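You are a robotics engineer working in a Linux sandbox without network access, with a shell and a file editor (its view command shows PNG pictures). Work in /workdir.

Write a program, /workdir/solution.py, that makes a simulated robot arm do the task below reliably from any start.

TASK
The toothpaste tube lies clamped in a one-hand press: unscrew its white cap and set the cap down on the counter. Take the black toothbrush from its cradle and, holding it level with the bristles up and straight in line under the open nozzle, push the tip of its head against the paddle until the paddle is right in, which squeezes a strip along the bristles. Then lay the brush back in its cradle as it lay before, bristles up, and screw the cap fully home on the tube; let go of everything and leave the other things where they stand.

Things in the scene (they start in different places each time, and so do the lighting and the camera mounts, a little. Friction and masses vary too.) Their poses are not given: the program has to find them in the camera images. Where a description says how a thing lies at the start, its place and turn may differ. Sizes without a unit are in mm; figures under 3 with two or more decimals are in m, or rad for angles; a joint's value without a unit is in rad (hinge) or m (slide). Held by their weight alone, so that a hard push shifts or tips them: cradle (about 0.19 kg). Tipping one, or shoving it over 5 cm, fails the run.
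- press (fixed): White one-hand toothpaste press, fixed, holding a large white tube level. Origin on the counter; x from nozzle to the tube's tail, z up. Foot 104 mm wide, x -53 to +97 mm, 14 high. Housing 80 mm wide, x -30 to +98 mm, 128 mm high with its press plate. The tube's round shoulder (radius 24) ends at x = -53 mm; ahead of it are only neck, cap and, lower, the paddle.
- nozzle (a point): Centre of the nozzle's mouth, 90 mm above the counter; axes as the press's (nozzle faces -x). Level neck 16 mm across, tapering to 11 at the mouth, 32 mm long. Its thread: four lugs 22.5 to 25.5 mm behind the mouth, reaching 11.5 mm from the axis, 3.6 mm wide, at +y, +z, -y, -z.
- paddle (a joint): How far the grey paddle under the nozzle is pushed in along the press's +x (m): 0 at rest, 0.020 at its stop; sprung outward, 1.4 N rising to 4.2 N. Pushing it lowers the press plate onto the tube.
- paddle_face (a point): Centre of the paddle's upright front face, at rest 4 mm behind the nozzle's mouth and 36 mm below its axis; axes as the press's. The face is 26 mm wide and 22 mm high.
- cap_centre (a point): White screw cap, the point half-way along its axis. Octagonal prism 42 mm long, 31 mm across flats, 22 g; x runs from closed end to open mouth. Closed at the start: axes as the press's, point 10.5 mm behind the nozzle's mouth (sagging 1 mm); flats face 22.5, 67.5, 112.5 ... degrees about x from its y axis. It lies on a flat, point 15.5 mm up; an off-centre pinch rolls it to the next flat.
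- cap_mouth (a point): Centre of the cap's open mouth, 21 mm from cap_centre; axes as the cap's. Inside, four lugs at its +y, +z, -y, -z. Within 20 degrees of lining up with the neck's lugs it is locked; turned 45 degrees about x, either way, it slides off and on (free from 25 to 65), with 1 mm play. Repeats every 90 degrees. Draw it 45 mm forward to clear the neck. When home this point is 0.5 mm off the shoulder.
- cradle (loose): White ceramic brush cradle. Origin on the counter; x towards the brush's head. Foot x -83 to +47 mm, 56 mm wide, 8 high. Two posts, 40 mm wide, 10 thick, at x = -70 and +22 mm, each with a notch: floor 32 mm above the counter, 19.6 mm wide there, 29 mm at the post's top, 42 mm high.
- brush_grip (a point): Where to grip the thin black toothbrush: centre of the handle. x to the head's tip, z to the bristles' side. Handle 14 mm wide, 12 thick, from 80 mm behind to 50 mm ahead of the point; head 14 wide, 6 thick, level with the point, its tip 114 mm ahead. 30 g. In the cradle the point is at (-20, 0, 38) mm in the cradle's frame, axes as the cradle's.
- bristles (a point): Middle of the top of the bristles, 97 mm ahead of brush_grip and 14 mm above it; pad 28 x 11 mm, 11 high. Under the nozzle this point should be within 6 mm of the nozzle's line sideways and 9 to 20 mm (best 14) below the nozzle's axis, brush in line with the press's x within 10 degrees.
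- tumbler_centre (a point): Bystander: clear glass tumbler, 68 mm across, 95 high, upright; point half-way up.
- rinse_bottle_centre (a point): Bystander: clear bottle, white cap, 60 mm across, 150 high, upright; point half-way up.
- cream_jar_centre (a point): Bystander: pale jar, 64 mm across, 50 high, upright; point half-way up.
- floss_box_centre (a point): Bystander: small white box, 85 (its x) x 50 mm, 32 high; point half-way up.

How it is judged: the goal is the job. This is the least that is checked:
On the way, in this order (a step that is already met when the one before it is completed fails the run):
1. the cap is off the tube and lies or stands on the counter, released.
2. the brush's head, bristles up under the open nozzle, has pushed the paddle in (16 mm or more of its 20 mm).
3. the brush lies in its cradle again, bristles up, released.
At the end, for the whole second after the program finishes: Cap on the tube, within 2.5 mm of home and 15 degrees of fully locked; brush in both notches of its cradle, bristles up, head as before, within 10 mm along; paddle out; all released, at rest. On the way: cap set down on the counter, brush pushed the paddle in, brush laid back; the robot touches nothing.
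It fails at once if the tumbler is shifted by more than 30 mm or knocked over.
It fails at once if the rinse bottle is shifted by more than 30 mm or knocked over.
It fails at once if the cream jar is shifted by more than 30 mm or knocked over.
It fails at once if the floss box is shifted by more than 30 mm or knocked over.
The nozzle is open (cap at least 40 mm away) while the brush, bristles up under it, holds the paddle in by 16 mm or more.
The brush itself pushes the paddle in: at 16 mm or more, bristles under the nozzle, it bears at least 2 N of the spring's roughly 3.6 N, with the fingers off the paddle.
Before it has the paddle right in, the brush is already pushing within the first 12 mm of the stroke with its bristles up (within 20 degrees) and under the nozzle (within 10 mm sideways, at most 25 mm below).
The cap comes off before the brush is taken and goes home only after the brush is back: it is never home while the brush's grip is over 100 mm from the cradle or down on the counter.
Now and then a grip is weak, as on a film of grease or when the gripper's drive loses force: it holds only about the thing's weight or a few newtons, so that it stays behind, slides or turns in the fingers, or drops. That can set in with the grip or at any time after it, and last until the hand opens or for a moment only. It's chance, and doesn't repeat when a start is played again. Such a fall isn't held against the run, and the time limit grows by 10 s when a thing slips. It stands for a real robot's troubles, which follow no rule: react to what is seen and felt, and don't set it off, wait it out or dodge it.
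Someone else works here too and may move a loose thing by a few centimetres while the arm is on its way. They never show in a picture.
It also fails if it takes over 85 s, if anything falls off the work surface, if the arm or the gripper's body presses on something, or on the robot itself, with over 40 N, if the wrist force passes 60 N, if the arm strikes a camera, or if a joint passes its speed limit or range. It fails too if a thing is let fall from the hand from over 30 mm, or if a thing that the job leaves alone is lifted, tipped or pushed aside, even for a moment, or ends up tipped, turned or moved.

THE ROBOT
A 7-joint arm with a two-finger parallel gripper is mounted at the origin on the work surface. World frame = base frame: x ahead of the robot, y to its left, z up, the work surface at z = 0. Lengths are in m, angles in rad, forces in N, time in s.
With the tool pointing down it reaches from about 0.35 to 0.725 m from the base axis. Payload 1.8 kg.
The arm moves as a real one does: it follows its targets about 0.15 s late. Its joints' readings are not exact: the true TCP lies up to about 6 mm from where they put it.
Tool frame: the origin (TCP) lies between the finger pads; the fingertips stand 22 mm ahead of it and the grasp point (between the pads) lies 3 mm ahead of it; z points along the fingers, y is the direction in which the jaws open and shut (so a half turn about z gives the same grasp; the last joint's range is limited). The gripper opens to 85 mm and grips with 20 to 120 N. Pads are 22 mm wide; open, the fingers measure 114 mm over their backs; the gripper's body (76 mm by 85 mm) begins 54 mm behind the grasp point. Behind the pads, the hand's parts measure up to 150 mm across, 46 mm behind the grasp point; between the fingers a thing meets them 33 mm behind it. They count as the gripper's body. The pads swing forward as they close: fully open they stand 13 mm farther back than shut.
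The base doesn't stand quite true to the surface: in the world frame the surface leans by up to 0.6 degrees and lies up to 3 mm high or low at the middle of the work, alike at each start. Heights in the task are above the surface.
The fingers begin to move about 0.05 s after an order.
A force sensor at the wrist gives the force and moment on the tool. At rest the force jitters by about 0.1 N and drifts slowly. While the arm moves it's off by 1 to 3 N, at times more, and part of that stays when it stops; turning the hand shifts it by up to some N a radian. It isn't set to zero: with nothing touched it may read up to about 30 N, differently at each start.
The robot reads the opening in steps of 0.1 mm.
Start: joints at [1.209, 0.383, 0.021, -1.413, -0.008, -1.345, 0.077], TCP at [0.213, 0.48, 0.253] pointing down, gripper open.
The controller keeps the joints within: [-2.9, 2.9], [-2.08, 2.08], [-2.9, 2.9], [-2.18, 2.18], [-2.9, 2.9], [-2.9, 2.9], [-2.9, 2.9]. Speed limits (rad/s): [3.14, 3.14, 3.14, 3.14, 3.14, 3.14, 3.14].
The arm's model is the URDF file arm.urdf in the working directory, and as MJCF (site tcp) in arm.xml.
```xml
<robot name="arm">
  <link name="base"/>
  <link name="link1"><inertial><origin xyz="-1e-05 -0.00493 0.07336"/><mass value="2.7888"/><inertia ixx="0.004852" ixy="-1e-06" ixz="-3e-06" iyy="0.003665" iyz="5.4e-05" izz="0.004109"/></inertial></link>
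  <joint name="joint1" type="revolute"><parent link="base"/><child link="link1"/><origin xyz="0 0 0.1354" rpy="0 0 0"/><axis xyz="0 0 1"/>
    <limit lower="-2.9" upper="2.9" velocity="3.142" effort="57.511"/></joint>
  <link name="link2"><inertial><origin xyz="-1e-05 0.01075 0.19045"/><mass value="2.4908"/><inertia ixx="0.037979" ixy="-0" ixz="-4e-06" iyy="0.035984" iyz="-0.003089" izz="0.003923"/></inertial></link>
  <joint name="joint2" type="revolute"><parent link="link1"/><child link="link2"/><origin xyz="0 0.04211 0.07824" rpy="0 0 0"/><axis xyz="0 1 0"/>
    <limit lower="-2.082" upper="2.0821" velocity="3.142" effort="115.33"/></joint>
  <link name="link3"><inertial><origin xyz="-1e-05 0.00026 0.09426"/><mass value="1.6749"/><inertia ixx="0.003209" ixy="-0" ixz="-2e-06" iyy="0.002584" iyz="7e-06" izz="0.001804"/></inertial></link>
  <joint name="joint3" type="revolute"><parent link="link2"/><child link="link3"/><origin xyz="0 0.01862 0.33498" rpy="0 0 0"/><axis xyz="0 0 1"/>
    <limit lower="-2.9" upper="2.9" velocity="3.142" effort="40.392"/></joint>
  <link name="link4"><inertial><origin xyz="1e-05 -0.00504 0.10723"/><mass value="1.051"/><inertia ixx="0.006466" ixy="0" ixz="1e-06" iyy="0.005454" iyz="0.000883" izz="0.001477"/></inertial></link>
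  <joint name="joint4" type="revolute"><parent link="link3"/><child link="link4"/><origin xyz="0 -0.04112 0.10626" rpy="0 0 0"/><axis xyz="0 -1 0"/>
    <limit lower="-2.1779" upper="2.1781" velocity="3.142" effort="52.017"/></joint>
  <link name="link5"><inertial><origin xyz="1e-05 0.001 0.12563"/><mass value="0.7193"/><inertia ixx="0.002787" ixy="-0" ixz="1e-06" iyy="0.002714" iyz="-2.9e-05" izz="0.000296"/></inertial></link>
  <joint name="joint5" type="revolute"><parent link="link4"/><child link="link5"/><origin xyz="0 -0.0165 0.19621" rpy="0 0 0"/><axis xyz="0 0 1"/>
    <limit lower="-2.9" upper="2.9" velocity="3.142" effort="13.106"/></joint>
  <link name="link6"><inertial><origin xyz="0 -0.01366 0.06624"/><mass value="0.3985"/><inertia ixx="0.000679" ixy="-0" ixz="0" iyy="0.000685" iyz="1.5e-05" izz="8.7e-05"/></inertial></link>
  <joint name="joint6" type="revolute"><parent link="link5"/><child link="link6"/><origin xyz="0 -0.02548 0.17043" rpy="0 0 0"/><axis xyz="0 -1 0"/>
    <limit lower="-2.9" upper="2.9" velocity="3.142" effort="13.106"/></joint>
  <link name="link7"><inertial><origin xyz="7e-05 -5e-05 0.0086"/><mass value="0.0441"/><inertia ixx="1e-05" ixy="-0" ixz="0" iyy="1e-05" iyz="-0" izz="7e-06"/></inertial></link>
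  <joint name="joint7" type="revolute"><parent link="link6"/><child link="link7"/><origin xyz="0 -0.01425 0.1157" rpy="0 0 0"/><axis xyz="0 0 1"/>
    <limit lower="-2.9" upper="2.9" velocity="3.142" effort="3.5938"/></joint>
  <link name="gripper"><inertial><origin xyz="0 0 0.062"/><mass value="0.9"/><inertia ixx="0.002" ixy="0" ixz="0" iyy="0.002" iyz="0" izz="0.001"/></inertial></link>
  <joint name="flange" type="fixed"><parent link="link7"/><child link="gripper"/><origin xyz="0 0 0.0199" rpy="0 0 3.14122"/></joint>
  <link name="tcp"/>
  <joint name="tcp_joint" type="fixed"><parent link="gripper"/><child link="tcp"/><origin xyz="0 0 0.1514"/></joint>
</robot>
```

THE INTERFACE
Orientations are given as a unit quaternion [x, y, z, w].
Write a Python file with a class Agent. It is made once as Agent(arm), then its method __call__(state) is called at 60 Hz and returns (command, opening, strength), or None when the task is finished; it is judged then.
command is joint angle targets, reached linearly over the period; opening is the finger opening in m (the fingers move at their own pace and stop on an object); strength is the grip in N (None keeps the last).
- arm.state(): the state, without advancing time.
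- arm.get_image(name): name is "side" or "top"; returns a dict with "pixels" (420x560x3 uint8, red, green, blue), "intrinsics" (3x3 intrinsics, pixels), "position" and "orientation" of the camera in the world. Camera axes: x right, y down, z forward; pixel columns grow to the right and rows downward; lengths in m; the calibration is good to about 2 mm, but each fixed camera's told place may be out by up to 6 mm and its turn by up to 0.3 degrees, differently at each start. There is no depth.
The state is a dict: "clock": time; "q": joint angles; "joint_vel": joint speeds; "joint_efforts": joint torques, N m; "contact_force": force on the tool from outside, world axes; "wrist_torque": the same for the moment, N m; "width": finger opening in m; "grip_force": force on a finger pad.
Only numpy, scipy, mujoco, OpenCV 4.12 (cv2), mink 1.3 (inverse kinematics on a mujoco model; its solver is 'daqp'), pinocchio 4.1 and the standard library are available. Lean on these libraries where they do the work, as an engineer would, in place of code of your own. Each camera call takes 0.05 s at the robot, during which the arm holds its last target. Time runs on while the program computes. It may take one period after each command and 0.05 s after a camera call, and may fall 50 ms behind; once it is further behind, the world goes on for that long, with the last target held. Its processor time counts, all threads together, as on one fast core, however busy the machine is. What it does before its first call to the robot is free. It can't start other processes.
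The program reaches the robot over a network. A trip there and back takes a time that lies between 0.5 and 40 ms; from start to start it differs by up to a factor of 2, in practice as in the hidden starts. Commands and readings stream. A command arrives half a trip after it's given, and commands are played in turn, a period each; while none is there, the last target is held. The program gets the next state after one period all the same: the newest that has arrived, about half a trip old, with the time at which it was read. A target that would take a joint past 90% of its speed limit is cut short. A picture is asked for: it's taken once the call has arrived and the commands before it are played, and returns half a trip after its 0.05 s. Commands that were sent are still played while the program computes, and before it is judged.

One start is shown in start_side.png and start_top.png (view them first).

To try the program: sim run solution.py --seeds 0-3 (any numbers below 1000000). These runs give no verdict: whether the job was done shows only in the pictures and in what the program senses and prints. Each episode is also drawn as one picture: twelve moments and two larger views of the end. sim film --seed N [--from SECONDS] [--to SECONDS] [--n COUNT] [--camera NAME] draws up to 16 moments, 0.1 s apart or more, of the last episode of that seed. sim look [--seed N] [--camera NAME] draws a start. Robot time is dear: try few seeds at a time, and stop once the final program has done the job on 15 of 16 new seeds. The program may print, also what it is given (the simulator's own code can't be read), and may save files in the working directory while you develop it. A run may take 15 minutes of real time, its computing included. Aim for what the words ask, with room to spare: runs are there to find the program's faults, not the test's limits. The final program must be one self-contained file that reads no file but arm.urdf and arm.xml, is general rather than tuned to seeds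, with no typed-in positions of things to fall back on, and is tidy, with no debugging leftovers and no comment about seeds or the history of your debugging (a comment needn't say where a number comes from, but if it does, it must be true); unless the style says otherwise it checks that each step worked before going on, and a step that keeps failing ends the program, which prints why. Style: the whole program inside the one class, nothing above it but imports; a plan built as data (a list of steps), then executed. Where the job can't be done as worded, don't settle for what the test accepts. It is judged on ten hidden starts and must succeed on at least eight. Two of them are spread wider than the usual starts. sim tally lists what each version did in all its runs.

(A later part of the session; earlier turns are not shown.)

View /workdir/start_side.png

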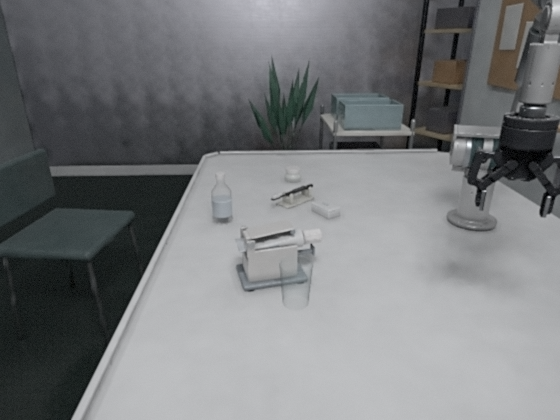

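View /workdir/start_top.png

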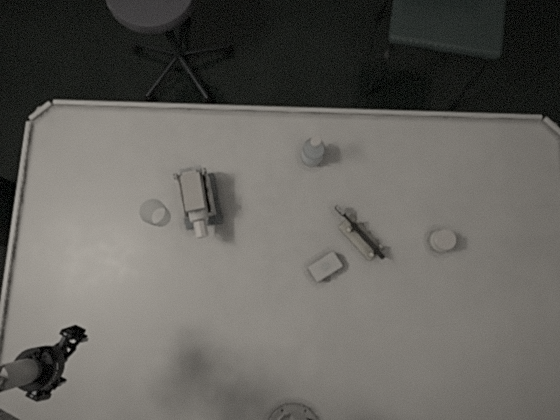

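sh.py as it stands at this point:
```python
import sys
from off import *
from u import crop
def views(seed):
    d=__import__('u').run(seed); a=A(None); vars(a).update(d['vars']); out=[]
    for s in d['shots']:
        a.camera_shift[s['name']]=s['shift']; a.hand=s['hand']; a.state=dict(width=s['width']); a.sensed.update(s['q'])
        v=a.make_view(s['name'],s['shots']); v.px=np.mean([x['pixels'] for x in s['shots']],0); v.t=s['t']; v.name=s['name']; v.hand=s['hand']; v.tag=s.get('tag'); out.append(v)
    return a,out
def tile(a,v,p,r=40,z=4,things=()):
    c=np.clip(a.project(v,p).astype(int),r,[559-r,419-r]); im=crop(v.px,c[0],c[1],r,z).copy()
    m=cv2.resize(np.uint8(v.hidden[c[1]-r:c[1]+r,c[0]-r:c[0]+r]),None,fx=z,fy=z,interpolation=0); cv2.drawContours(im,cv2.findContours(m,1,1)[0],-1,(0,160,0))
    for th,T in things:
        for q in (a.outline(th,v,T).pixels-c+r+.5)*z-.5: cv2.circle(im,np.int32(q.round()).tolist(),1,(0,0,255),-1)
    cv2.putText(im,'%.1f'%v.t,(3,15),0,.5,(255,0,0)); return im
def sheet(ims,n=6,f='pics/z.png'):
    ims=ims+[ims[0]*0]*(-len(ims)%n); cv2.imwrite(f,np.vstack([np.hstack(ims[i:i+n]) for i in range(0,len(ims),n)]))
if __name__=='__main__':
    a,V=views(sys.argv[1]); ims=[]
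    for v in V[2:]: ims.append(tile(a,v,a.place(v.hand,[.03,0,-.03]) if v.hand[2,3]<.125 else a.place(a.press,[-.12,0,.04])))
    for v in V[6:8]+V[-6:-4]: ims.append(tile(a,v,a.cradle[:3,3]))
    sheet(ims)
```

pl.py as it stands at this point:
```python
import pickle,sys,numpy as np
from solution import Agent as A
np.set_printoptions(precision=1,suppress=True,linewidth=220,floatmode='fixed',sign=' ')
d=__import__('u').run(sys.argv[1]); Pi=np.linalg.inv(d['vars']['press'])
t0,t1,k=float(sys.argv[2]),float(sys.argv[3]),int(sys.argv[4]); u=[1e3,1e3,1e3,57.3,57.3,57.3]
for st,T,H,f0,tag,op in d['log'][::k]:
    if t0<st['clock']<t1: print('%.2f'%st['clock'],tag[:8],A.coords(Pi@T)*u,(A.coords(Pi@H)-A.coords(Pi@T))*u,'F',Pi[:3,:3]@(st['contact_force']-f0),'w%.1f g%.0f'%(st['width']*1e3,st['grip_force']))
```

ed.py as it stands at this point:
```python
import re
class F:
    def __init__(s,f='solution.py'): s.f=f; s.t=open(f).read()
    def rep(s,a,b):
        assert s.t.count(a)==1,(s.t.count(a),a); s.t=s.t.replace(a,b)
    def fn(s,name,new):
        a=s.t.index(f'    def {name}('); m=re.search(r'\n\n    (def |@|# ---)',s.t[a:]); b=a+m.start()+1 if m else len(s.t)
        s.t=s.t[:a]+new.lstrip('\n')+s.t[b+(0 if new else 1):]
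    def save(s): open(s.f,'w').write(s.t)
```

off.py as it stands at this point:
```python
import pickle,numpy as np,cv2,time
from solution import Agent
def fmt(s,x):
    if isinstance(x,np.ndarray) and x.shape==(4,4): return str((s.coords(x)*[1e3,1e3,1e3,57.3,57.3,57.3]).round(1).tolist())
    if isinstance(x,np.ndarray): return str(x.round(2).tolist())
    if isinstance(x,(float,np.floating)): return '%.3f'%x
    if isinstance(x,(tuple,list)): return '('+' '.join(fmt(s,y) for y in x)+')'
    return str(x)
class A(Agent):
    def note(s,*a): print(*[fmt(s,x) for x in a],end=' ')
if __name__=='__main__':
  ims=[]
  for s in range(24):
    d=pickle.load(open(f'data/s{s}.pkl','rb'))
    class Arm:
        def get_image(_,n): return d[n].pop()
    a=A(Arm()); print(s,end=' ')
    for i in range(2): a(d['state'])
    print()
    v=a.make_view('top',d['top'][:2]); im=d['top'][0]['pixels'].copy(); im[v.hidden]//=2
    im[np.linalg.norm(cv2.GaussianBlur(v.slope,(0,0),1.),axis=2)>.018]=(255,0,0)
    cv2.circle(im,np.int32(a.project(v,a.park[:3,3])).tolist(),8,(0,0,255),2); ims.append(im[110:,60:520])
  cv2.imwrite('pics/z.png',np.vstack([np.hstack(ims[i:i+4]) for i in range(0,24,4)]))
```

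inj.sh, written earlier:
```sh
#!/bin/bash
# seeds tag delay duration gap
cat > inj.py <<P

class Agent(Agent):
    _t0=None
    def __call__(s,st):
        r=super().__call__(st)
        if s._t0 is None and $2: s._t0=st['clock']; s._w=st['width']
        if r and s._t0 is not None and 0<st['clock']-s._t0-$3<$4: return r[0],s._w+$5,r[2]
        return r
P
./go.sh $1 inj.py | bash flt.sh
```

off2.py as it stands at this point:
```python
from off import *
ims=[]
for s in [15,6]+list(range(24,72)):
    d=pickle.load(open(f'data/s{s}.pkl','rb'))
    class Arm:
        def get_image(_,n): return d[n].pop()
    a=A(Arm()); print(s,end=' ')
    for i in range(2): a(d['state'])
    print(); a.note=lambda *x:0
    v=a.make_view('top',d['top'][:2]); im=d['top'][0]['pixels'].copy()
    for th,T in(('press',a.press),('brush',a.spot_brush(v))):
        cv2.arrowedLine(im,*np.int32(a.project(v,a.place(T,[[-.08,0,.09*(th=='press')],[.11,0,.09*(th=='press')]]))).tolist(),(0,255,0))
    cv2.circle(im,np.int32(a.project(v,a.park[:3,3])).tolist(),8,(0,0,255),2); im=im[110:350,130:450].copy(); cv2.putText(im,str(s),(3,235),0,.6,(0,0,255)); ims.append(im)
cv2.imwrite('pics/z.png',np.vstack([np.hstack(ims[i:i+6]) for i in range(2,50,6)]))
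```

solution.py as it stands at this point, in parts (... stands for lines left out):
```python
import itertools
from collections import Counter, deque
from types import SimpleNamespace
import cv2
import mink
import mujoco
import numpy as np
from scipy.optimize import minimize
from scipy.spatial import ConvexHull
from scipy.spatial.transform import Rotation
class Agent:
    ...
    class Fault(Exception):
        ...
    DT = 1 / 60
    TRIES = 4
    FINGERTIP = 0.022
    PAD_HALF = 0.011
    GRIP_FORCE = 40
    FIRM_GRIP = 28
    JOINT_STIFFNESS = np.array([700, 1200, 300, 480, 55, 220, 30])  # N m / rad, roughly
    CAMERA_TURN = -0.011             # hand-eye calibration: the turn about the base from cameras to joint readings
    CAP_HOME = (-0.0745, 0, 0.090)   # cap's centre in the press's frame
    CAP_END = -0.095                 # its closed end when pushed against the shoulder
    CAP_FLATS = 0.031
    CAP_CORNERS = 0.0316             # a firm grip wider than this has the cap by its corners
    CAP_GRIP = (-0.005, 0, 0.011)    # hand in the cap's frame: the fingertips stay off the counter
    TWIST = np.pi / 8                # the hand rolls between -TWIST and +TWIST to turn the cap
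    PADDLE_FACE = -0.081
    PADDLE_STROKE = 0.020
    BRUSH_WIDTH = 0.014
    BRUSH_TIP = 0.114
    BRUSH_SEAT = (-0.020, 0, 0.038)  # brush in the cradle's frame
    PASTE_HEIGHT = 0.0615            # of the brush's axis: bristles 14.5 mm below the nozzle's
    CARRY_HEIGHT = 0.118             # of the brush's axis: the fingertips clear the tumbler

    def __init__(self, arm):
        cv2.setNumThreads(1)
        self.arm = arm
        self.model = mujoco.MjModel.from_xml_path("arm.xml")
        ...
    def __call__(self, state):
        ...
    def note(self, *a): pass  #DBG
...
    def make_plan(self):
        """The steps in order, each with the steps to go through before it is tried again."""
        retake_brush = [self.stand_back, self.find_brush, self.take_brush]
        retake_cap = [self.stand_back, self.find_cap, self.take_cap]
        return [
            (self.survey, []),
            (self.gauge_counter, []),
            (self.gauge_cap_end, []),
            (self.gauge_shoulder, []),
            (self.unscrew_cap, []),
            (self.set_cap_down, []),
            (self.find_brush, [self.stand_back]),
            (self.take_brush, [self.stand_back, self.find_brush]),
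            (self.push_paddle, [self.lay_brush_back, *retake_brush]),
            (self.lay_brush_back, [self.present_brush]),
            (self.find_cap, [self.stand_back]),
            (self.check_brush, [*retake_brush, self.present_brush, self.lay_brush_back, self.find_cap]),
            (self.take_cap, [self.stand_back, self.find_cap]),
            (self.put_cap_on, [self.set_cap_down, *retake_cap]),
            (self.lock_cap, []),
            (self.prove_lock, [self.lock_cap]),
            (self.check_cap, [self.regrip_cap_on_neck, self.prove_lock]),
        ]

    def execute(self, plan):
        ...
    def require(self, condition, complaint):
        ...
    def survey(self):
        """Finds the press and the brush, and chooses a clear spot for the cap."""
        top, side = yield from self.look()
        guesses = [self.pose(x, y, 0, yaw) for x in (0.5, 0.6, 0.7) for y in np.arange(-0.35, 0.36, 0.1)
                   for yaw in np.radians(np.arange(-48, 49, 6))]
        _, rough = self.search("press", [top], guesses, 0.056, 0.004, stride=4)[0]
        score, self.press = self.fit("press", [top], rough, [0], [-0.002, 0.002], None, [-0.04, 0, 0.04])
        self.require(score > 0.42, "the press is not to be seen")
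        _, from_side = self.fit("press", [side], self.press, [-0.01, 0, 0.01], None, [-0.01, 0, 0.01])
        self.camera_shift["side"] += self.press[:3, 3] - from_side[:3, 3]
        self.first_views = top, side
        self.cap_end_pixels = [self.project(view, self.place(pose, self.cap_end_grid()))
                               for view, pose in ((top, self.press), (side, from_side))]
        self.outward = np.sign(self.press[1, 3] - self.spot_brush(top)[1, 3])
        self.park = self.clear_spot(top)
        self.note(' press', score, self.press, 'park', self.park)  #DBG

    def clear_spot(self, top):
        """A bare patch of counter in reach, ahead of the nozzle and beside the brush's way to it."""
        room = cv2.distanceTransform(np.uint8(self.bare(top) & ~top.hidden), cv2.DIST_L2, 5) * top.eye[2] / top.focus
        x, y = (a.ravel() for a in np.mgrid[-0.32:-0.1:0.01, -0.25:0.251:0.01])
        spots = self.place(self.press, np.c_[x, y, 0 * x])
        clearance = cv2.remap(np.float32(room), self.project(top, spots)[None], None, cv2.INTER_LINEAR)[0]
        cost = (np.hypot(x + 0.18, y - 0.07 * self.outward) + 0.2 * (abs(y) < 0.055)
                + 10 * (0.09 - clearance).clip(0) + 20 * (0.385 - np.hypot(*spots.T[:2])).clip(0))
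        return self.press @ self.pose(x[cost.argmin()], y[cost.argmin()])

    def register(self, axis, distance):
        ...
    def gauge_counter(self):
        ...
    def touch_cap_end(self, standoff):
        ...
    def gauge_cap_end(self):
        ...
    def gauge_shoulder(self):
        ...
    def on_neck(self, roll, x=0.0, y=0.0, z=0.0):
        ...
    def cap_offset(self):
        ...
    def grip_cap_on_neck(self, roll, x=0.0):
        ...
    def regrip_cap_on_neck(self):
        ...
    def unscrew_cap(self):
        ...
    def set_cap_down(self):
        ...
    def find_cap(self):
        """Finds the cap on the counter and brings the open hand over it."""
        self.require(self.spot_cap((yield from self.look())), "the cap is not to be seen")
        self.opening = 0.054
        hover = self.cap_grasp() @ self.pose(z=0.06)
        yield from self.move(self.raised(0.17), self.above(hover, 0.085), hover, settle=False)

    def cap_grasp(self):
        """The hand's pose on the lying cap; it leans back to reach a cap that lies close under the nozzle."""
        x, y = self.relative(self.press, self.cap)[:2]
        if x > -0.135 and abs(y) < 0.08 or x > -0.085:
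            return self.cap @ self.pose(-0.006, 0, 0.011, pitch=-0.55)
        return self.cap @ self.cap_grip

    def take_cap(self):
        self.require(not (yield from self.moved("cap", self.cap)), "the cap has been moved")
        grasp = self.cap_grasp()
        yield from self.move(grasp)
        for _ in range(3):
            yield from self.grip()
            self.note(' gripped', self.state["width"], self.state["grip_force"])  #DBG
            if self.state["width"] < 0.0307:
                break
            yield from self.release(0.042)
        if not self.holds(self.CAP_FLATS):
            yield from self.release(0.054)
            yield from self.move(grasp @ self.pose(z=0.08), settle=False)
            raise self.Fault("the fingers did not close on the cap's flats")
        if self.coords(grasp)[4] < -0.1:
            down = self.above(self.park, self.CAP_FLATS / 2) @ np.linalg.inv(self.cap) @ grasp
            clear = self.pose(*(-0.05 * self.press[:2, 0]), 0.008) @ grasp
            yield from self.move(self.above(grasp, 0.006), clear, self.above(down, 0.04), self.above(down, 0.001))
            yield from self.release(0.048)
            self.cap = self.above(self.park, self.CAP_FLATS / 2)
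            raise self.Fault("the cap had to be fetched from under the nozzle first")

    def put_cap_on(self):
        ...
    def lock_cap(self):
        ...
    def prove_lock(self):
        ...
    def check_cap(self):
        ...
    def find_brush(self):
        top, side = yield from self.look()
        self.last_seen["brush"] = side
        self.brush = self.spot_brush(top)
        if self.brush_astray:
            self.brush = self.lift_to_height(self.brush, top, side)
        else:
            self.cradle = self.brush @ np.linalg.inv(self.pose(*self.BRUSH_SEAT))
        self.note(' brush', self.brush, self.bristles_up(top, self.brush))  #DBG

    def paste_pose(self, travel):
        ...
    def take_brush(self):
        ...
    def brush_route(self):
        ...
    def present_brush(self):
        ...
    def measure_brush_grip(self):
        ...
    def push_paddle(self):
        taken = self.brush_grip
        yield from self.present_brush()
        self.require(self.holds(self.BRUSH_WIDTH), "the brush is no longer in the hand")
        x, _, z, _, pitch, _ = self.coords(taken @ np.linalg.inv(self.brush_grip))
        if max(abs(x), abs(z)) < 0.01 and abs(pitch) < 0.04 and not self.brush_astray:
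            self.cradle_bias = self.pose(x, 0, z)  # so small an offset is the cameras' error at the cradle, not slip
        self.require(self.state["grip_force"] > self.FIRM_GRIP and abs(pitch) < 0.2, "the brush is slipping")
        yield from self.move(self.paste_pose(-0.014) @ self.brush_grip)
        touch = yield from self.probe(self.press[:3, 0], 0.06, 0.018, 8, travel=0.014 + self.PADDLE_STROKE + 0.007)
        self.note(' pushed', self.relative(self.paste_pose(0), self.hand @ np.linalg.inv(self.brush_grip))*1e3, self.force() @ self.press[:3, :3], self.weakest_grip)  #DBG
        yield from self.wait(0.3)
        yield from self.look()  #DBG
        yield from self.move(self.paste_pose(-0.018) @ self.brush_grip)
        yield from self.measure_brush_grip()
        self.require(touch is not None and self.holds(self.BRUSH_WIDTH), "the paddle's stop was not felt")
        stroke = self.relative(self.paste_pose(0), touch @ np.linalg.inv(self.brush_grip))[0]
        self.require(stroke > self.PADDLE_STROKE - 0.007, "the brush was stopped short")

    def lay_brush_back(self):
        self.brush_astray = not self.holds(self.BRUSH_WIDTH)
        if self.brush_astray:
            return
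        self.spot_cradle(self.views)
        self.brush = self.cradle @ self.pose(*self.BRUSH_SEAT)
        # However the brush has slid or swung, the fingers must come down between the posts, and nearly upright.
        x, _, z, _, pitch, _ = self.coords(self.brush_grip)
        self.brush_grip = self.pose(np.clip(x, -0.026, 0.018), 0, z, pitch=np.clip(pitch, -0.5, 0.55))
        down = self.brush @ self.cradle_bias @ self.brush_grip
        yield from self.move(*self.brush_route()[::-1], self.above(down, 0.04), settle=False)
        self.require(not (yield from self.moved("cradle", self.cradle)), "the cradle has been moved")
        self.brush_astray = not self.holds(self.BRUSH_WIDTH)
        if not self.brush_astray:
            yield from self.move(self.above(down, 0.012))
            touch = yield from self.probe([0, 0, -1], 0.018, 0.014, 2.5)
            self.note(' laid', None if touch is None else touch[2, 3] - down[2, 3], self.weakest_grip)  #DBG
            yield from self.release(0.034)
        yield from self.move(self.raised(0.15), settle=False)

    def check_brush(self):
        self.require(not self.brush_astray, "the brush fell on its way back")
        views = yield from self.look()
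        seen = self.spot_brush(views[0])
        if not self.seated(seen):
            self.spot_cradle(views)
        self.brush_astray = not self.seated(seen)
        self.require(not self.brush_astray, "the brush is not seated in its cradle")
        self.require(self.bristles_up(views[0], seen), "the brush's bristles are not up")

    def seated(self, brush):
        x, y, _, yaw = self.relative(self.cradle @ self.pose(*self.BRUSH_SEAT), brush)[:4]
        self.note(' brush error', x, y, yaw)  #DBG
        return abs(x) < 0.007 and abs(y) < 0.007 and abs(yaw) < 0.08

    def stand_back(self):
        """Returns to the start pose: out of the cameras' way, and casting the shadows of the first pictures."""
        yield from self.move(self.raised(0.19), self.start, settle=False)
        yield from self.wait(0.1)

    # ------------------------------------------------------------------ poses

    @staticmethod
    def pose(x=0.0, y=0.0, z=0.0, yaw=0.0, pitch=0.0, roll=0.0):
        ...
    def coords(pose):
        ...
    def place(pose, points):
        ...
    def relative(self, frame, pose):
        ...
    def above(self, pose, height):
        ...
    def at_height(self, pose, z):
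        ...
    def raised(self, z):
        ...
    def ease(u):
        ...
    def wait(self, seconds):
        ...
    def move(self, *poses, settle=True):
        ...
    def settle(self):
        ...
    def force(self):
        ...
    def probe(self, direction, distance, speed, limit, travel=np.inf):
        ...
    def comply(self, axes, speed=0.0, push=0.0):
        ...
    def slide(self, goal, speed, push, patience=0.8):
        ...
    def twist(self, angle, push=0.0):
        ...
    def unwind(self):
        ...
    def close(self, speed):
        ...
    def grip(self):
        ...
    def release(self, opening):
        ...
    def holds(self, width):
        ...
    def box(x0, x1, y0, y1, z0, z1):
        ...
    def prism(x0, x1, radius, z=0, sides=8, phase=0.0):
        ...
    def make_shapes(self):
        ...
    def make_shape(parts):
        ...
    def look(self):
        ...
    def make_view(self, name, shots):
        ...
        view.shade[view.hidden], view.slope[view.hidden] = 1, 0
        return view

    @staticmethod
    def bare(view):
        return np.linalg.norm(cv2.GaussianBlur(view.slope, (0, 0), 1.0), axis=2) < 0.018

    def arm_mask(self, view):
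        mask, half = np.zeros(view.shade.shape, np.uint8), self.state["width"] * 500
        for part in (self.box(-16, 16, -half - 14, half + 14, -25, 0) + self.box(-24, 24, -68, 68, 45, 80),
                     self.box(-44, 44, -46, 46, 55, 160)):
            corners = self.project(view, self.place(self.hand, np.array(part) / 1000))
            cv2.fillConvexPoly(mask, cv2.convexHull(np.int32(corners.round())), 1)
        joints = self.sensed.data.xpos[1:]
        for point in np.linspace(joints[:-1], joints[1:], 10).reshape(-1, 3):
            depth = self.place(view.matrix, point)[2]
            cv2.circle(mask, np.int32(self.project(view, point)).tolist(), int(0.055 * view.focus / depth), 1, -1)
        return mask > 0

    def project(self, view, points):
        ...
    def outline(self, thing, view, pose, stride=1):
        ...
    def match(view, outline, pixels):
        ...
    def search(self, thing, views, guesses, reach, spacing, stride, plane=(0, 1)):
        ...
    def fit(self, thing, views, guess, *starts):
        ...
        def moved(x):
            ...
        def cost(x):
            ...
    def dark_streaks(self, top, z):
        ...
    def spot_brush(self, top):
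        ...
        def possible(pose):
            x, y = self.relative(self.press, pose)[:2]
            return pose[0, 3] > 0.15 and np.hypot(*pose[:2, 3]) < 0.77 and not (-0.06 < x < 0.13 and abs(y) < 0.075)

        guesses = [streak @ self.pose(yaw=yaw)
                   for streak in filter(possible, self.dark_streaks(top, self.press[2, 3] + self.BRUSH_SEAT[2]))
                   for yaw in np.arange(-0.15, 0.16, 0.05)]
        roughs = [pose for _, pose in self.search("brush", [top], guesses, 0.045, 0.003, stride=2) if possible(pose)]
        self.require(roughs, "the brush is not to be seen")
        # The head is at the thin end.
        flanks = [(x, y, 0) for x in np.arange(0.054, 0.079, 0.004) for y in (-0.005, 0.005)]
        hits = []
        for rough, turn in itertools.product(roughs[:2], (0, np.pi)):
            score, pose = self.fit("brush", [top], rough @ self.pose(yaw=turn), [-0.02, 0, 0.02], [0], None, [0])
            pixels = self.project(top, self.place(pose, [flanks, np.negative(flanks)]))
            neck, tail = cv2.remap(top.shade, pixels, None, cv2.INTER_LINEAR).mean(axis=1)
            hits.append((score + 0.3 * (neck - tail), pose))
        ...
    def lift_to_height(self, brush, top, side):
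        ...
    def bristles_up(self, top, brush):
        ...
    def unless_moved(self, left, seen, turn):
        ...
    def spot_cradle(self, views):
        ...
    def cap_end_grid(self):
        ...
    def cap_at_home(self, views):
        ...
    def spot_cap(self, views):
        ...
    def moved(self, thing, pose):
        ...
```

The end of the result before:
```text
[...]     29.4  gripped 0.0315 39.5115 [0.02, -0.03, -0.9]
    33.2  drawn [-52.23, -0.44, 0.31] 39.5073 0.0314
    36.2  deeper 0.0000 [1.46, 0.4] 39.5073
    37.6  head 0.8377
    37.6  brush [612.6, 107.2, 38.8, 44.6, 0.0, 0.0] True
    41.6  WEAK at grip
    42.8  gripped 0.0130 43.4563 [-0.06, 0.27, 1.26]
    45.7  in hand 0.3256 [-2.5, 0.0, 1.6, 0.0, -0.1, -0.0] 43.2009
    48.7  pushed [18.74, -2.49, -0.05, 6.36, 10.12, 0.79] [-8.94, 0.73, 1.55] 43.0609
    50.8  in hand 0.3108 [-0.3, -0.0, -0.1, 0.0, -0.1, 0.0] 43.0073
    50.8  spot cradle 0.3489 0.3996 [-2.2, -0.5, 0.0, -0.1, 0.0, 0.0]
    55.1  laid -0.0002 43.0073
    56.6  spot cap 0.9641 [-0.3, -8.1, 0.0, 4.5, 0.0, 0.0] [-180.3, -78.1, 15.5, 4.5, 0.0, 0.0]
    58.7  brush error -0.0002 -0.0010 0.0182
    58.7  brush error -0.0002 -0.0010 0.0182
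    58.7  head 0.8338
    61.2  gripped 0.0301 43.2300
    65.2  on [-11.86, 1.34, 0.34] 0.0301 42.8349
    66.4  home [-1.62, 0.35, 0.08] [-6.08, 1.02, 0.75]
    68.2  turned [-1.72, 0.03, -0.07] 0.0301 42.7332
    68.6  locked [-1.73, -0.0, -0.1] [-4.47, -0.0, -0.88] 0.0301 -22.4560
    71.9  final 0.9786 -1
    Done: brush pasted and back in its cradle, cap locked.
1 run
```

```bash
cd /workdir; python - <<'E'
from sh import *
ims=[]
a,V=views(16); ims+=[tile(a,v,a.brush[:3,3]) for v in V[-4:]]
a,V=views(19); ims+=[tile(a,v,a.cap[:3,3],20,8,[('cap',a.cap)]) for v in V[2:4]]+[tile(a,v,a.cap[:3,3],20,8) for v in V[2:4]]
a,V=views(17); ims+=[tile(a,v,np.array([.46,.185,.01]),20,8) for v in V if 44<v.t<45][:2]+[tile(a,v,a.place(a.cradle,[.05,0,.04]),20,8) for v in V if 62<v.t<63][:2]
ims+=[tile(a,v,a.place(a.press,[-.125,0,.06]),20,8) for v in V if (52<v.t<53 or 31<v.t<33)]
sheet(ims,4)
E
python pl.py 16 43.8 46 6; python pl.py 19 42 46 6
```

View /workdir/pics/z.png

```text
43.83 take_bru [-227.7   21.5   62.5   12.7    0.0    0.0] [ 2.7 -0.9 28.7  0.4 -0.3 -0.3] F [ 1.3 -2.1  0.1] w34.0 g0
43.93 take_bru [-227.7   21.5   61.0   12.7    0.0    0.0] [ 2.6 -2.3 14.1  0.3 -0.3 -0.4] F [-0.4 -1.9 -0.9] w34.0 g0
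44.28  moved? [-227.7   21.5   59.7   12.7    0.0    0.0] [ 0.6 -2.6  2.7 -0.1 -0.1 -0.1] F [ 0.4 -1.0  0.1] w34.0 g0
44.38  moved? [-227.7   21.5   51.6   12.7    0.0    0.0] [ 0.5 -1.7  9.7 -0.1 -0.1 -0.1] F [ 0.0 -0.7 -0.0] w34.0 g0
44.48  moved? [-227.7   21.5   39.8   12.7    0.0    0.0] [ 0.6 -0.5 16.7  0.0 -0.1 -0.1] F [-0.3 -0.2  0.9] w34.0 g0
44.58  moved? [-227.7   21.5   32.1   12.7    0.0    0.0] [ 1.5  0.0 21.0  0.4 -0.1 -0.2] F [-10.8   0.8  45.9] w34.0 g22
44.68  moved? [-227.7   21.5   30.9   12.7    0.0    0.0] [10.6 -0.6 22.0  0.4 -1.6 -0.6] F [-3.5  1.6 58.8] w34.0 g29
42.04  spot ca [-129.1   67.1  163.4   35.8  -27.2   -0.0] [-19.3  69.7   3.8  -2.9   6.8   0.2] F [ 0.9 -0.2 -0.7] w54.0 g0
42.14  spot ca [-123.6   39.8  158.1   37.2  -29.8    0.0] [-9.8 48.5  8.2 -2.3  5.4 -0.1] F [ 0.3 -2.5  1.0] w54.0 g0
42.24  spot ca [-121.3   25.4  143.0   37.9  -31.1    0.0] [-2.5 21.4 20.8 -1.3  3.7 -0.9] F [ 0.3 -2.7  0.9] w54.0 g0
42.34  spot ca [-120.7   21.4  120.8   38.1  -31.5   -0.0] [ 0.6  4.1 35.3 -0.0  1.7 -1.2] F [-0.1 -0.9  2.3] w54.0 g0
42.44  spot ca [-120.7   21.3   98.4   38.1  -31.5   -0.0] [ 2.8 -6.9 41.1  0.8  0.6 -1.4] F [-1.3 -0.8  0.6] w54.0 g0
42.54  spot ca [-120.7   21.3   83.1   38.1  -31.5   -0.0] [ 3.2 -8.5 35.0  1.2  0.2 -1.4] F [-1.4 -0.1  1.3] w54.0 g0
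42.64  spot ca [-120.7   21.3   77.8   38.1  -31.5   -0.0] [ 4.1 -6.1 27.0  0.6 -0.6 -0.8] F [-19.6   0.1  32.8] w54.0 g19
```

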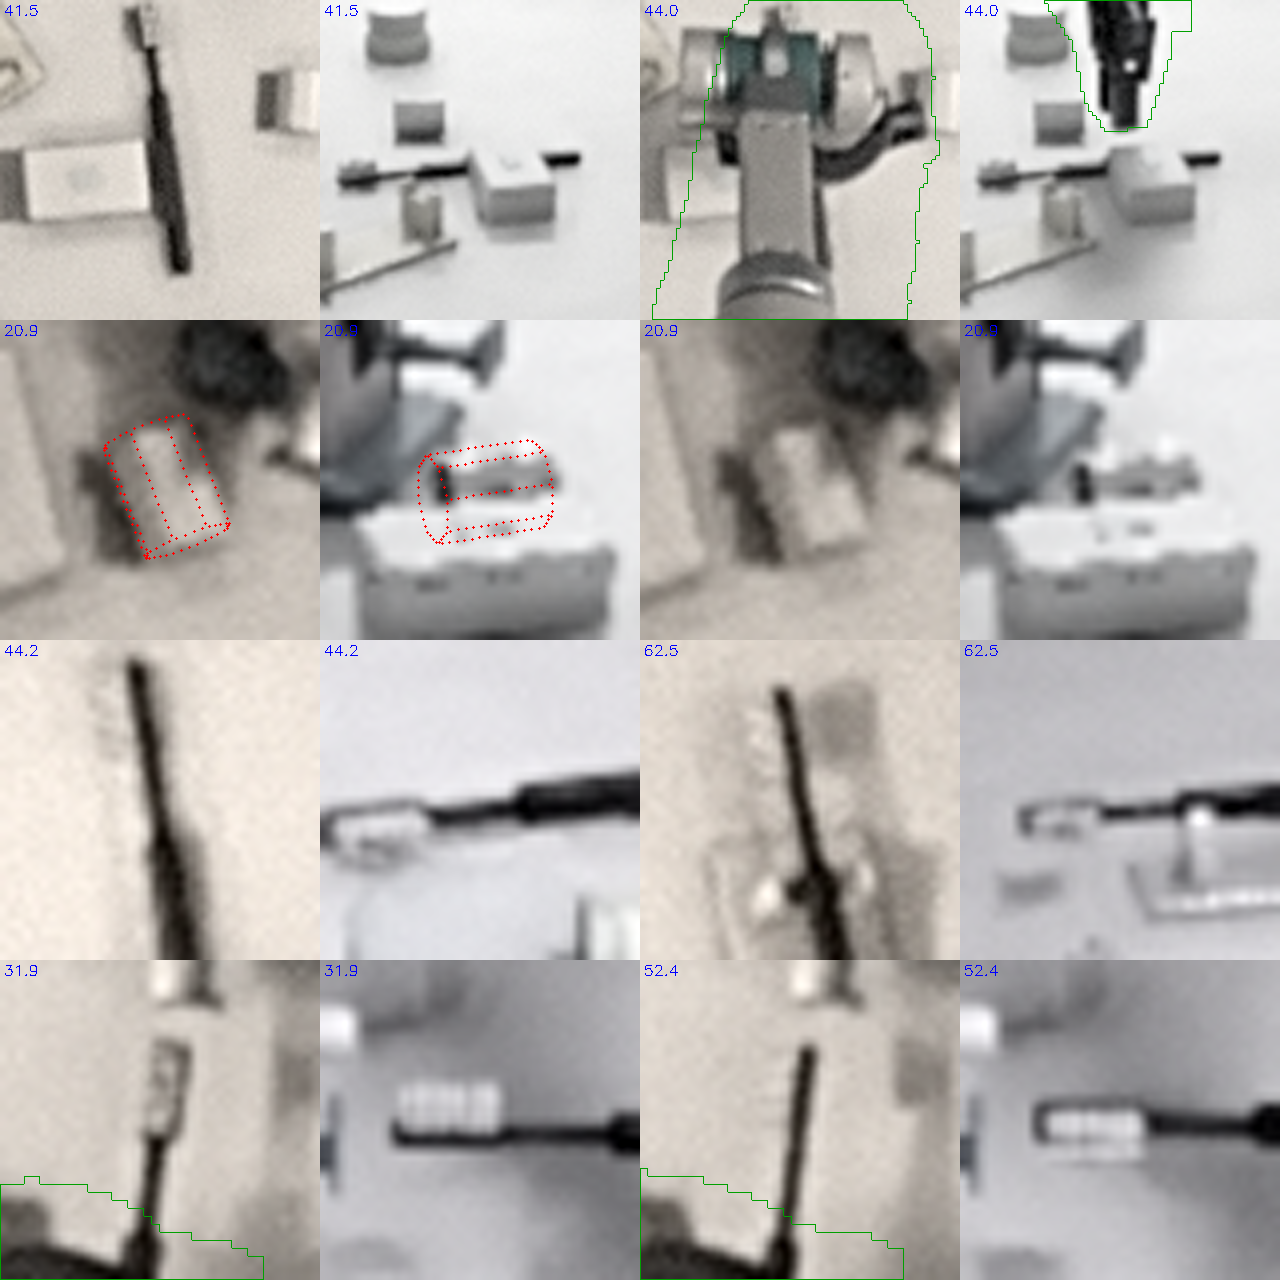

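```bash
cd /workdir; python - <<'E'
from ed import F
f=F()
f.fn('cap_grasp','''
    def cap_grasp(self):
        """The hand's pose on the lying cap: upright if there is room, else leaning and turned to miss the press."""
        half = [(x, y, z) for x in (-0.013, 0.013) for y in (0.027, 0.042) for z in np.arange(-0.02, 0.03, 0.008)]
        half += [(x, y, z) for x in (-0.02, 0.02) for y in (0, 0.025, 0.05, 0.07) for z in np.arange(0.03, 0.15, 0.01)]
        half += [(x, y, z) for x in (-0.04, 0.04) for y in (0, 0.02, 0.04) for z in np.arange(0.05, 0.15, 0.01)]
        hand = np.vstack([half, np.multiply(half, [1, -1, 1])])

        def clearance(grasp):
            points = self.place(np.linalg.inv(self.press) @ grasp, hand)
            return min(0.012, *((points @ planes[:, :3].T + planes[:, 3]).max(axis=1).min()
                                for planes in self.shapes["press"][1]))

        leaning = [self.cap @ self.pose(yaw=yaw) @ self.pose(-0.007, 0, 0.011, pitch=pitch)
                   for yaw in (0, -0.25, 0.25, -0.5, 0.5) for pitch in (-0.4, -0.6, -0.8)]
        return max([self.cap @ self.cap_grip, *leaning], key=clearance)
''')
f.rep('''            down = self.above(self.park, self.CAP_FLATS / 2) @ np.linalg.inv(self.cap) @ grasp
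''','''            down = self.at_height(self.park @ self.pose(-0.007, pitch=self.coords(grasp)[4]), grasp[2, 3])
''')
f.rep('''        room = cv2.distanceTransform(np.uint8(self.bare(top) & ~top.hidden), cv2.DIST_L2, 5) * top.eye[2] / top.focus
''','')
f.rep('''        clearance = cv2.remap(np.float32(room), self.project(top, spots)[None], None, cv2.INTER_LINEAR)[0]
''','')
f.rep("(0.09 - clearance)","(0.09 - self.room_at(spots))")
f.rep("def clear_spot(self, top)","def clear_spot(self)"); f.rep("self.clear_spot(top)","self.clear_spot()")
f.rep('''    def arm_mask(''','''    def room_at(self, points):
        """How far each point on the counter is from anything seen in the first top view."""
        top = self.first_views[0]
        room = cv2.distanceTransform(np.uint8(self.bare(top) & ~top.hidden), cv2.DIST_L2, 5)
        pixels = self.project(top, points - self.camera_shift["top"])
        return cv2.remap(room, pixels[None], None, cv2.INTER_LINEAR)[0] * top.eye[2] / top.focus

    def arm_mask(''')
f.fn('take_brush','''
    def refind_brush(self):
        if self.brush_astray:
            yield from self.stand_back()
            yield from self.find_brush()

    def take_brush(self):
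        """Grips the handle from above, in the cradle or wherever the brush has fallen."""
        fallen = self.brush[2, 3] < 0.028
        along = min(np.arange(-0.07, 0.041, 0.005), key=self.brush_grip_cost) if fallen else 0.002
        # Leaning the hand keeps the wrist in reach when the work is close to the robot.
        nearest = min(np.hypot(*pose[:2, 3]) for pose in (self.paste_pose(-0.035), self.brush @ self.pose(along)))
        grasp = self.brush @ self.pose(along, pitch=np.clip((0.375 - nearest) / 0.25, 0, 0.45)) @ self.pose(z=0.01)
        self.opening = 0.03 if fallen else 0.034
        if np.hypot(*self.relative(grasp, self.target)[:2]) > 0.06:
            way = [self.raised(0.17), self.at_height(grasp, 0.17)]
        else:
            way = []
        yield from self.move(*way, self.above(grasp, 0.045), settle=False)
        self.require(not (yield from self.moved("brush", self.brush)), "the brush has been moved")
        if fallen:
            yield from self.settle()
            yield from self.probe([0, 0, -1], self.target[2, 3] - 0.012, 0.025, 3)
            yield from self.move(self.above(self.target, 0.003))
        else:
            yield from self.move(grasp)
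        self.brush_grip = np.linalg.inv(self.brush) @ self.target
        yield from self.grip()
        self.note(' gripped', self.state["width"], self.state["grip_force"], along)  #DBG
        self.brush_on_side = self.state["width"] < self.BRUSH_WIDTH - 0.0022
        if not self.holds(self.BRUSH_WIDTH):
            self.brush_astray = True
            yield from self.release(max(0.03, self.state["width"] + 0.01))
            raise self.Fault("the fingers did not close on the brush's handle")
        if not self.BETWEEN_POSTS[0] <= along <= self.BETWEEN_POSTS[1]:
            bearing = np.arctan2(self.brush[1, 3], self.brush[0, 3])
            clear = self.pose(yaw=bearing) @ self.pose(0.36, 0, self.brush[2, 3]) @ self.brush_grip
            yield from self.move(self.above(self.target, 0.05), self.above(clear, 0.05), self.above(clear, 0.006))
            yield from self.probe([0, 0, -1], 0.012, 0.012, 2.5)
            yield from self.release(0.03)
            raise self.Fault("the brush had to be drawn clear first")

    def brush_grip_cost(self, along):
        """Low for a grip near the fallen brush's middle that has bare counter under both fingers."""
        fingers = self.place(self.brush, [(along, y, 0) for y in (-0.028, -0.014, 0, 0.014, 0.028)])
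        return abs(along) + 20 * max(0, 0.014 - self.room_at(fingers).min())
''')
f.rep("    PASTE_HEIGHT =","    BETWEEN_POSTS = (-0.026, 0.018)  # grips along the brush that keep the fingers off the cradle's posts\n    PASTE_HEIGHT =")
f.rep("[self.lay_brush_back, *retake_brush]","[self.lay_brush_back, self.refind_brush, self.take_brush]")
f.rep('''        self.require(self.state["grip_force"] > self.FIRM_GRIP and abs(pitch)''','''        self.require(not self.brush_on_side, "the brush is held on its side")
        self.require(self.state["grip_force"] > self.FIRM_GRIP and abs(pitch)''')
f.rep("self.PADDLE_STROKE - 0.007, ","self.PADDLE_STROKE / 2, ")
f.fn('lay_brush_back','''
    def lay_brush_back(self):
        """Lowers the brush into the notches by feel; a brush that has slipped out is marked as astray."""
        self.brush_astray = True
        if not self.holds(self.BRUSH_WIDTH):
            return
        side = self.views[1]
        pale_head = self.shade_at(side, self.hand @ np.linalg.inv(self.brush_grip), self.BRUSH_HEAD) > 0.7
        self.spot_cradle(self.views)
        self.brush = self.cradle @ self.pose(*self.BRUSH_SEAT)
        seat = self.brush @ self.cradle_bias
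        # However the brush has slid or swung, the fingers must come down between the posts, and nearly upright.
        x, _, z, _, pitch, _ = self.coords(self.brush_grip)
        safe_x, safe_pitch = np.clip(x, *self.BETWEEN_POSTS), np.clip(pitch, -0.5, 0.55)
        self.brush_grip = self.pose(safe_x, 0, z, pitch=safe_pitch)
        down = seat @ self.brush_grip
        yield from self.move(*self.brush_route()[::-1], self.above(down, 0.04), settle=False)
        if self.holds(self.BRUSH_WIDTH):
            self.require(not (yield from self.moved("cradle", self.cradle)), "the cradle has been moved")
            yield from self.move(self.above(down, 0.012))
            touch = yield from self.probe([0, 0, -1], 0.018, 0.014, 2.5)
            self.note(' laid', None if touch is None else touch[2, 3] - down[2, 3], self.weakest_grip, pale_head)  #DBG
            yield from self.release(0.034)
            if self.brush_on_side:
                yield from self.roll_brush(seat, 1 if pale_head else -1)
            self.brush_astray = (x, pitch) != (safe_x, safe_pitch)
        yield from self.move(self.raised(0.15), settle=False)

    def roll_brush(self, seat, way):
        """Tips a brush that lies on its side in the cradle over onto its back."""
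        first, last = (seat @ self.pose(roll=roll * way) @ self.pose(z=0.012) for roll in (-0.55, 0.62))
        yield from self.move(first)
        yield from self.grip()
        self.note(' roll', self.state["width"])  #DBG
        yield from self.move(self.above(first, 0.008), self.above(last, 0.008), self.above(last, 0.003))
        yield from self.release(0.034)
        yield from self.move(seat @ self.pose(z=0.03), settle=False)
''')
f.fn('bristles_up','''
    def shade_at(self, view, pose, points):
        return cv2.remap(view.shade, self.project(view, self.place(pose, [points])), None, cv2.INTER_LINEAR).mean()
''')
f.rep("self.bristles_up(views[0], seen),","self.shade_at(views[0], seen @ self.pose(z=0.007), self.BRUSH_HEAD) > 0.6,\n                    ")
f.rep(", self.bristles_up(top, self.brush))",")")
f.rep("    BRUSH_SEAT =","    BRUSH_HEAD = [(x / 1000, 0, 0) for x in range(90, 105, 2)]  # pale when seen from the bristles' side\n    BRUSH_SEAT =")
f.rep('''            pixels = self.project(top, self.place(pose, [flanks, np.negative(flanks)]))
            neck, tail = cv2.remap(top.shade, pixels, None, cv2.INTER_LINEAR).mean(axis=1)
''','''            neck, tail = self.shade_at(top, pose, flanks), self.shade_at(top, pose, np.negative(flanks))
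''')
f.save()
E
OMP_NUM_THREADS=1 python - <<'E'
from off import *
o=[]
for s in range(72):
    d=pickle.load(open(f'data/s{s}.pkl','rb'))
    class Arm:
        def get_image(_,n): return d[n].pop()
    a=A(Arm()); a.note=lambda *x:0
    for i in range(2): a(d['state'])
    v=a.first_views[0]; b=a.spot_brush(v); o.append((round(float(a.shade_at(v,b@a.pose(z=.007),a.BRUSH_HEAD)),2),round(float(a.shade_at(v,b@a.pose(z=.012),a.BRUSH_HEAD)),2),s))
    # brush route against the press
    a.brush=b; lean=np.clip((.375-np.hypot(*a.paste_pose(-.035)[:2,3]))/.25,0,.45); a.brush_grip=a.pose(.002,pitch=lean)@a.pose(z=.01); m=1
    pts=[(x,y,z) for x in np.arange(-.08,.115,.01) for y in(-.007,.007) for z in(-.006,.014)]
    R=[b@a.brush_grip,*a.brush_route(),a.paste_pose(-.016)@a.brush_grip]
    for r in R,R[::-1]:
        a.target=r[0]
        for _ in a.move(*r[1:],settle=False):
            P=a.place(np.linalg.inv(a.press)@a.target@np.linalg.inv(a.brush_grip),pts); m=min(m,*[(P@E[:,:3].T+E[:,3]).max(1).min() for i,E in enumerate(a.shapes['press'][1]) if i!=7], (np.hypot(np.hypot(P[:,1],P[:,2]-.09).clip(.008)-.008,(-.085-P[:,0]).clip(0))).min())
    if m<.011: print('route',s,m)
print(sorted(o)[:8])
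E
./inj.sh 16,17 "s._step=='lay_brush_back'" 0.7 .4 .003 | grep -v -e ' 1[0-9]\.[0-9] ' -e ' 2[0-9]\.[0-9] '
./inj.sh 19,21 "s._step=='unscrew_cap' and s.cap_offset()[0]<-.02" 0 .9 .004
```

```text
route 1 0.005004112381539513
route 11 0.00667811170278973
route 28 0.003389887267848668
route 35 0.004295295943147995
[(0.73, 0.73, 23), (0.75, 0.76, 15), (0.76, 0.73, 52), (0.78, 0.77, 16), (0.78, 0.77, 21), (0.78, 0.78, 14), (0.78, 0.79, 3), (0.78, 0.79, 32)]
seed 16: ran (86.03 s
  peaks : {'wrist_N': 21.34, 'joint_speed': 0.53}
    32.1  in hand 0.3335 [-2.0, 0.0, -0.1, 0.0, -0.3, -0.0] 43.1855
    34.9  pushed [18.61, 0.21, -0.68, -0.62, 6.53, 0.98] [-9.21, 0.57, 1.44] 43.1407
    36.9  in hand 0.3387 [0.3, 0.0, -0.1, -0.0, 0.2, 0.0] 43.1407
    36.9  spot cradle 0.3246 0.3321 [-0.3, -0.5, 0.0, -1.1, 0.0, 0.0]
    39.7  spot cap 0.9469 [3.7, -1.5, -0.0, -1.9, 0.0, 0.0] [-176.3, -71.5, 15.5, -1.9, 0.0, 0.0]
    check_brush: the brush fell on its way back; trying again.
    43.7  height [478.7, -67.3, 4.1, 23.6, 0.0, 0.0]
    43.7  brush [478.4, -67.1, 7.1, 23.6, 0.0, 0.0]
    50.2  gripped 0.0126 41.9675 -0.0450
    take_brush: the brush had to be drawn clear first; trying again.
    55.9  height [359.4, -46.3, 5.6, -8.0, -1.0, 0.0]
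    55.9  brush [359.5, -46.2, 7.1, -8.0, 0.0, 0.0]
    61.9  gripped 0.0126 42.8597 0.0000
    64.4  in hand 0.3426 [-1.1, 0.0, -1.4, 0.0, -0.7, -0.0] 42.5705
    64.4  spot cradle 0.3232 0.3354 [-0.2, -0.6, 0.0, -1.5, 0.0, 0.0]
    68.3  laid -0.0001 42.5705 False
    69.8  spot cap 0.8257 [3.5, -1.7, -0.0, -2.0, 0.0, 0.0] [-176.5, -71.7, 15.5, -2.0, 0.0, 0.0]
    71.6  brush error 0.0019 0.0003 -0.0034
    71.6  brush error 0.0019 0.0003 -0.0034
    73.9  gripped 0.0301 43.2051
    77.8  on [-11.98, 0.08, -1.82] 0.0301 42.8811
    79.1  home [-0.87, 0.77, -1.6] [-7.19, 0.55, 3.84]
    80.9  turned [-0.67, -1.81, 0.47] 0.0301 42.3293
    81.4  locked [-0.66, -1.75, 0.44] [-3.79, -0.42, 1.1] 0.0301 -22.3713
    84.7  final 0.9393 1
    Done: brush pasted and back in its cradle, cap locked.
seed 17: ran (73.79 s
  peaks : {'wrist_N': 19.85, 'joint_speed': 0.56}
    30.9  in hand 0.2839 [2.8, 0.0, -1.8, 0.0, 0.3, 0.0] 43.4071
    33.9  pushed [20.93, 1.61, -1.19, -6.51, 11.61, 3.86] [-8.36, -0.29, 0.88] 43.4071
    35.8  in hand 0.2819 [0.6, 0.0, 0.2, 0.0, 0.1, 0.0] 43.3288
    35.8  spot cradle 0.3776 0.3794 [-0.1, 0.4, 0.0, -0.3, 0.0, 0.0]
    39.0  spot cap 0.7286 [1.3, 3.2, -0.0, -1.9, 0.0, 0.0] [-178.7, 73.2, 15.5, -1.9, 0.0, 0.0]
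    check_brush: the brush fell on its way back; trying again.
    43.0  height [392.8, 158.2, 9.5, 4.4, 0.0, 0.0]
    43.0  brush [392.8, 158.2, 9.5, 4.4, 0.0, 0.0]
    49.1  gripped 0.0126 42.9439 0.0000
    51.8  in hand 0.3027 [2.3, 0.0, -0.2, -0.0, 0.5, -0.0] 42.8899
    51.8  spot cradle 0.3795 0.3809 [-0.1, 0.4, 0.0, -0.2, 0.0, 0.0]
    56.2  laid 0.0001 42.8774 False
    57.6  spot cap 0.7358 [1.2, 3.2, -0.0, -1.7, 0.0, 0.0] [-178.8, 73.2, 15.5, -1.7, 0.0, 0.0]
    59.9  brush error 0.0003 -0.0000 0.0048
    59.9  brush error 0.0003 -0.0000 0.0048
    62.1  gripped 0.0301 43.2103
    66.1  on [-11.79, 0.41, -0.57] 0.0301 42.8597
    67.3  home [-0.34, 0.37, -1.07] [-6.43, -1.03, 3.12]
    69.1  turned [0.01, -0.99, 0.12] 0.0301 42.8438
    69.5  locked [-0.03, -0.97, 0.14] [-3.36, 0.02, 0.26] 0.0301 -22.3963
    72.5  final 0.9066 0
    Done: brush pasted and back in its cradle, cap locked.
2 run

seed 19: ran (82.18 s
  peaks : {'wrist_N': 16.19, 'joint_speed': 1.0}
    14.8  gripped 0.0301 45.1405 [-0.05, -0.11, -0.88]
    18.6  drawn [-52.18, -1.14, -1.4] 0.0000 0.0095
    21.2  spot cap 0.3397 [41.5, 66.7, 0.0, -68.9, 0.0, 0.0] [-138.5, -3.3, 15.5, -68.9, 0.0, 0.0]
    21.2  spot cap 0.8541 [88.2, 62.5, 0.0, -44.2, 0.0, 0.0] [-91.8, -7.5, 15.5, -44.2, 0.0, 0.0]
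    22.1  spot cap 0.3557 [43.3, 68.5, 0.0, -72.1, 0.0, 0.0] [-136.7, -1.5, 15.5, -72.1, 0.0, 0.0]
    22.1  spot cap 0.8547 [88.1, 62.6, 0.0, -44.2, 0.0, 0.0] [-91.9, -7.4, 15.5, -44.2, 0.0, 0.0]
    22.7  brush [519.1, 294.8, 39.3, 3.0, 0.0, 0.0]
    26.4  gripped 0.0130 43.4026 0.0020
    29.0  in hand 0.3162 [-0.8, 0.0, 2.5, -0.0, 0.0, -0.0] 43.1760
    32.0  pushed [20.22, 0.56, -0.74, -3.5, 6.96, 2.0] [-8.59, -0.06, 1.81] 43.1717
    33.9  in hand 0.3112 [-1.4, -0.0, 0.0, 0.0, 0.0, 0.0] 43.0606
    33.9  spot cradle 0.3441 0.3446 [0.3, -0.5, 0.0, 0.1, 0.0, 0.0]
    38.0  laid 0.0002 43.0606 False
    39.5  spot cap 0.3425 [-36.0, -27.3, 0.0, -27.6, 0.0, 0.0] [-136.7, -1.8, 15.5, -71.9, 0.0, 0.0]
    39.5  spot cap 0.8608 [0.5, -0.1, 0.0, -0.9, 0.0, 0.0] [-91.6, -7.7, 15.5, -45.1, 0.0, 0.0]
    41.8  brush error 0.0020 0.0005 -0.0023
    41.8  brush error 0.0020 0.0005 -0.0023
    44.2  gripped 0.0415 39.9189
    44.7  gripped 0.0415 40.1515
    45.2  WEAK at grip
    46.4  gripped 0.0301 44.7348
    take_cap: the cap had to be fetched from under the nozzle first; trying again.
    51.3  spot cap 1.1025 [3.3, 0.6, 0.0, -4.2, 0.0, 0.0] [-176.7, -69.4, 15.5, -4.2, 0.0, 0.0]
    55.4  gripped 0.0307 39.7858
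    56.5  gripped 0.0307 39.7971
    57.6  gripped 0.0308 39.7028
    take_cap: the fingers did not close on the cap's flats; trying again.
    61.5  spot cap 1.0936 [6.3, -2.2, 0.0, -2.8, 0.0, 0.0] [-173.7, -72.2, 15.5, -2.8, 0.0, 0.0]
    65.6  gripped 0.0307 39.7375
    66.7  WEAK at grip
    67.9  gripped 0.0307 39.6928
    69.1  gripped 0.0307 39.5953
    take_cap: the fingers did not close on the cap's flats; trying again.
    72.9  spot cap 1.1180 [7.9, -2.1, 0.0, -2.1, 0.0, 0.0] [-172.1, -72.1, 15.5, -2.1, 0.0, 0.0]
    77.0  gripped 0.0307 39.8915
    78.2  gripped 0.0307 39.8124
    79.3  gripped 0.0307 39.8175
    Giving up: take_cap failed 4 times; the fingers did not close on the cap's flats.
seed 21: ran (37.58 s
  peaks : {'wrist_N': 18.24, 'joint_speed': 0.47}
    14.3  gripped 0.0300 45.9390 [-0.31, 0.29, -0.97]
    18.0  drawn [-52.36, 2.06, -3.2] 0.0000 0.0182
    20.4  spot cap 0.2965 [40.0, -43.0, -0.0, -80.8, 0.0, 0.0] [-150.0, 17.0, 15.5, -80.8, 0.0, 0.0]
    20.4  spot cap 0.4271 [72.9, -69.7, -0.0, 15.5, 0.0, 0.0] [-117.1, -9.7, 15.5, 15.5, 0.0, 0.0]
    unscrew_cap: the cap stayed on the neck; trying again.
    unscrew_cap: the fingers did not close on the cap; trying again.
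    unscrew_cap: the fingers did not close on the cap; trying again.
    Giving up: unscrew_cap failed 4 times; the fingers did not close on the cap.
2 run
```

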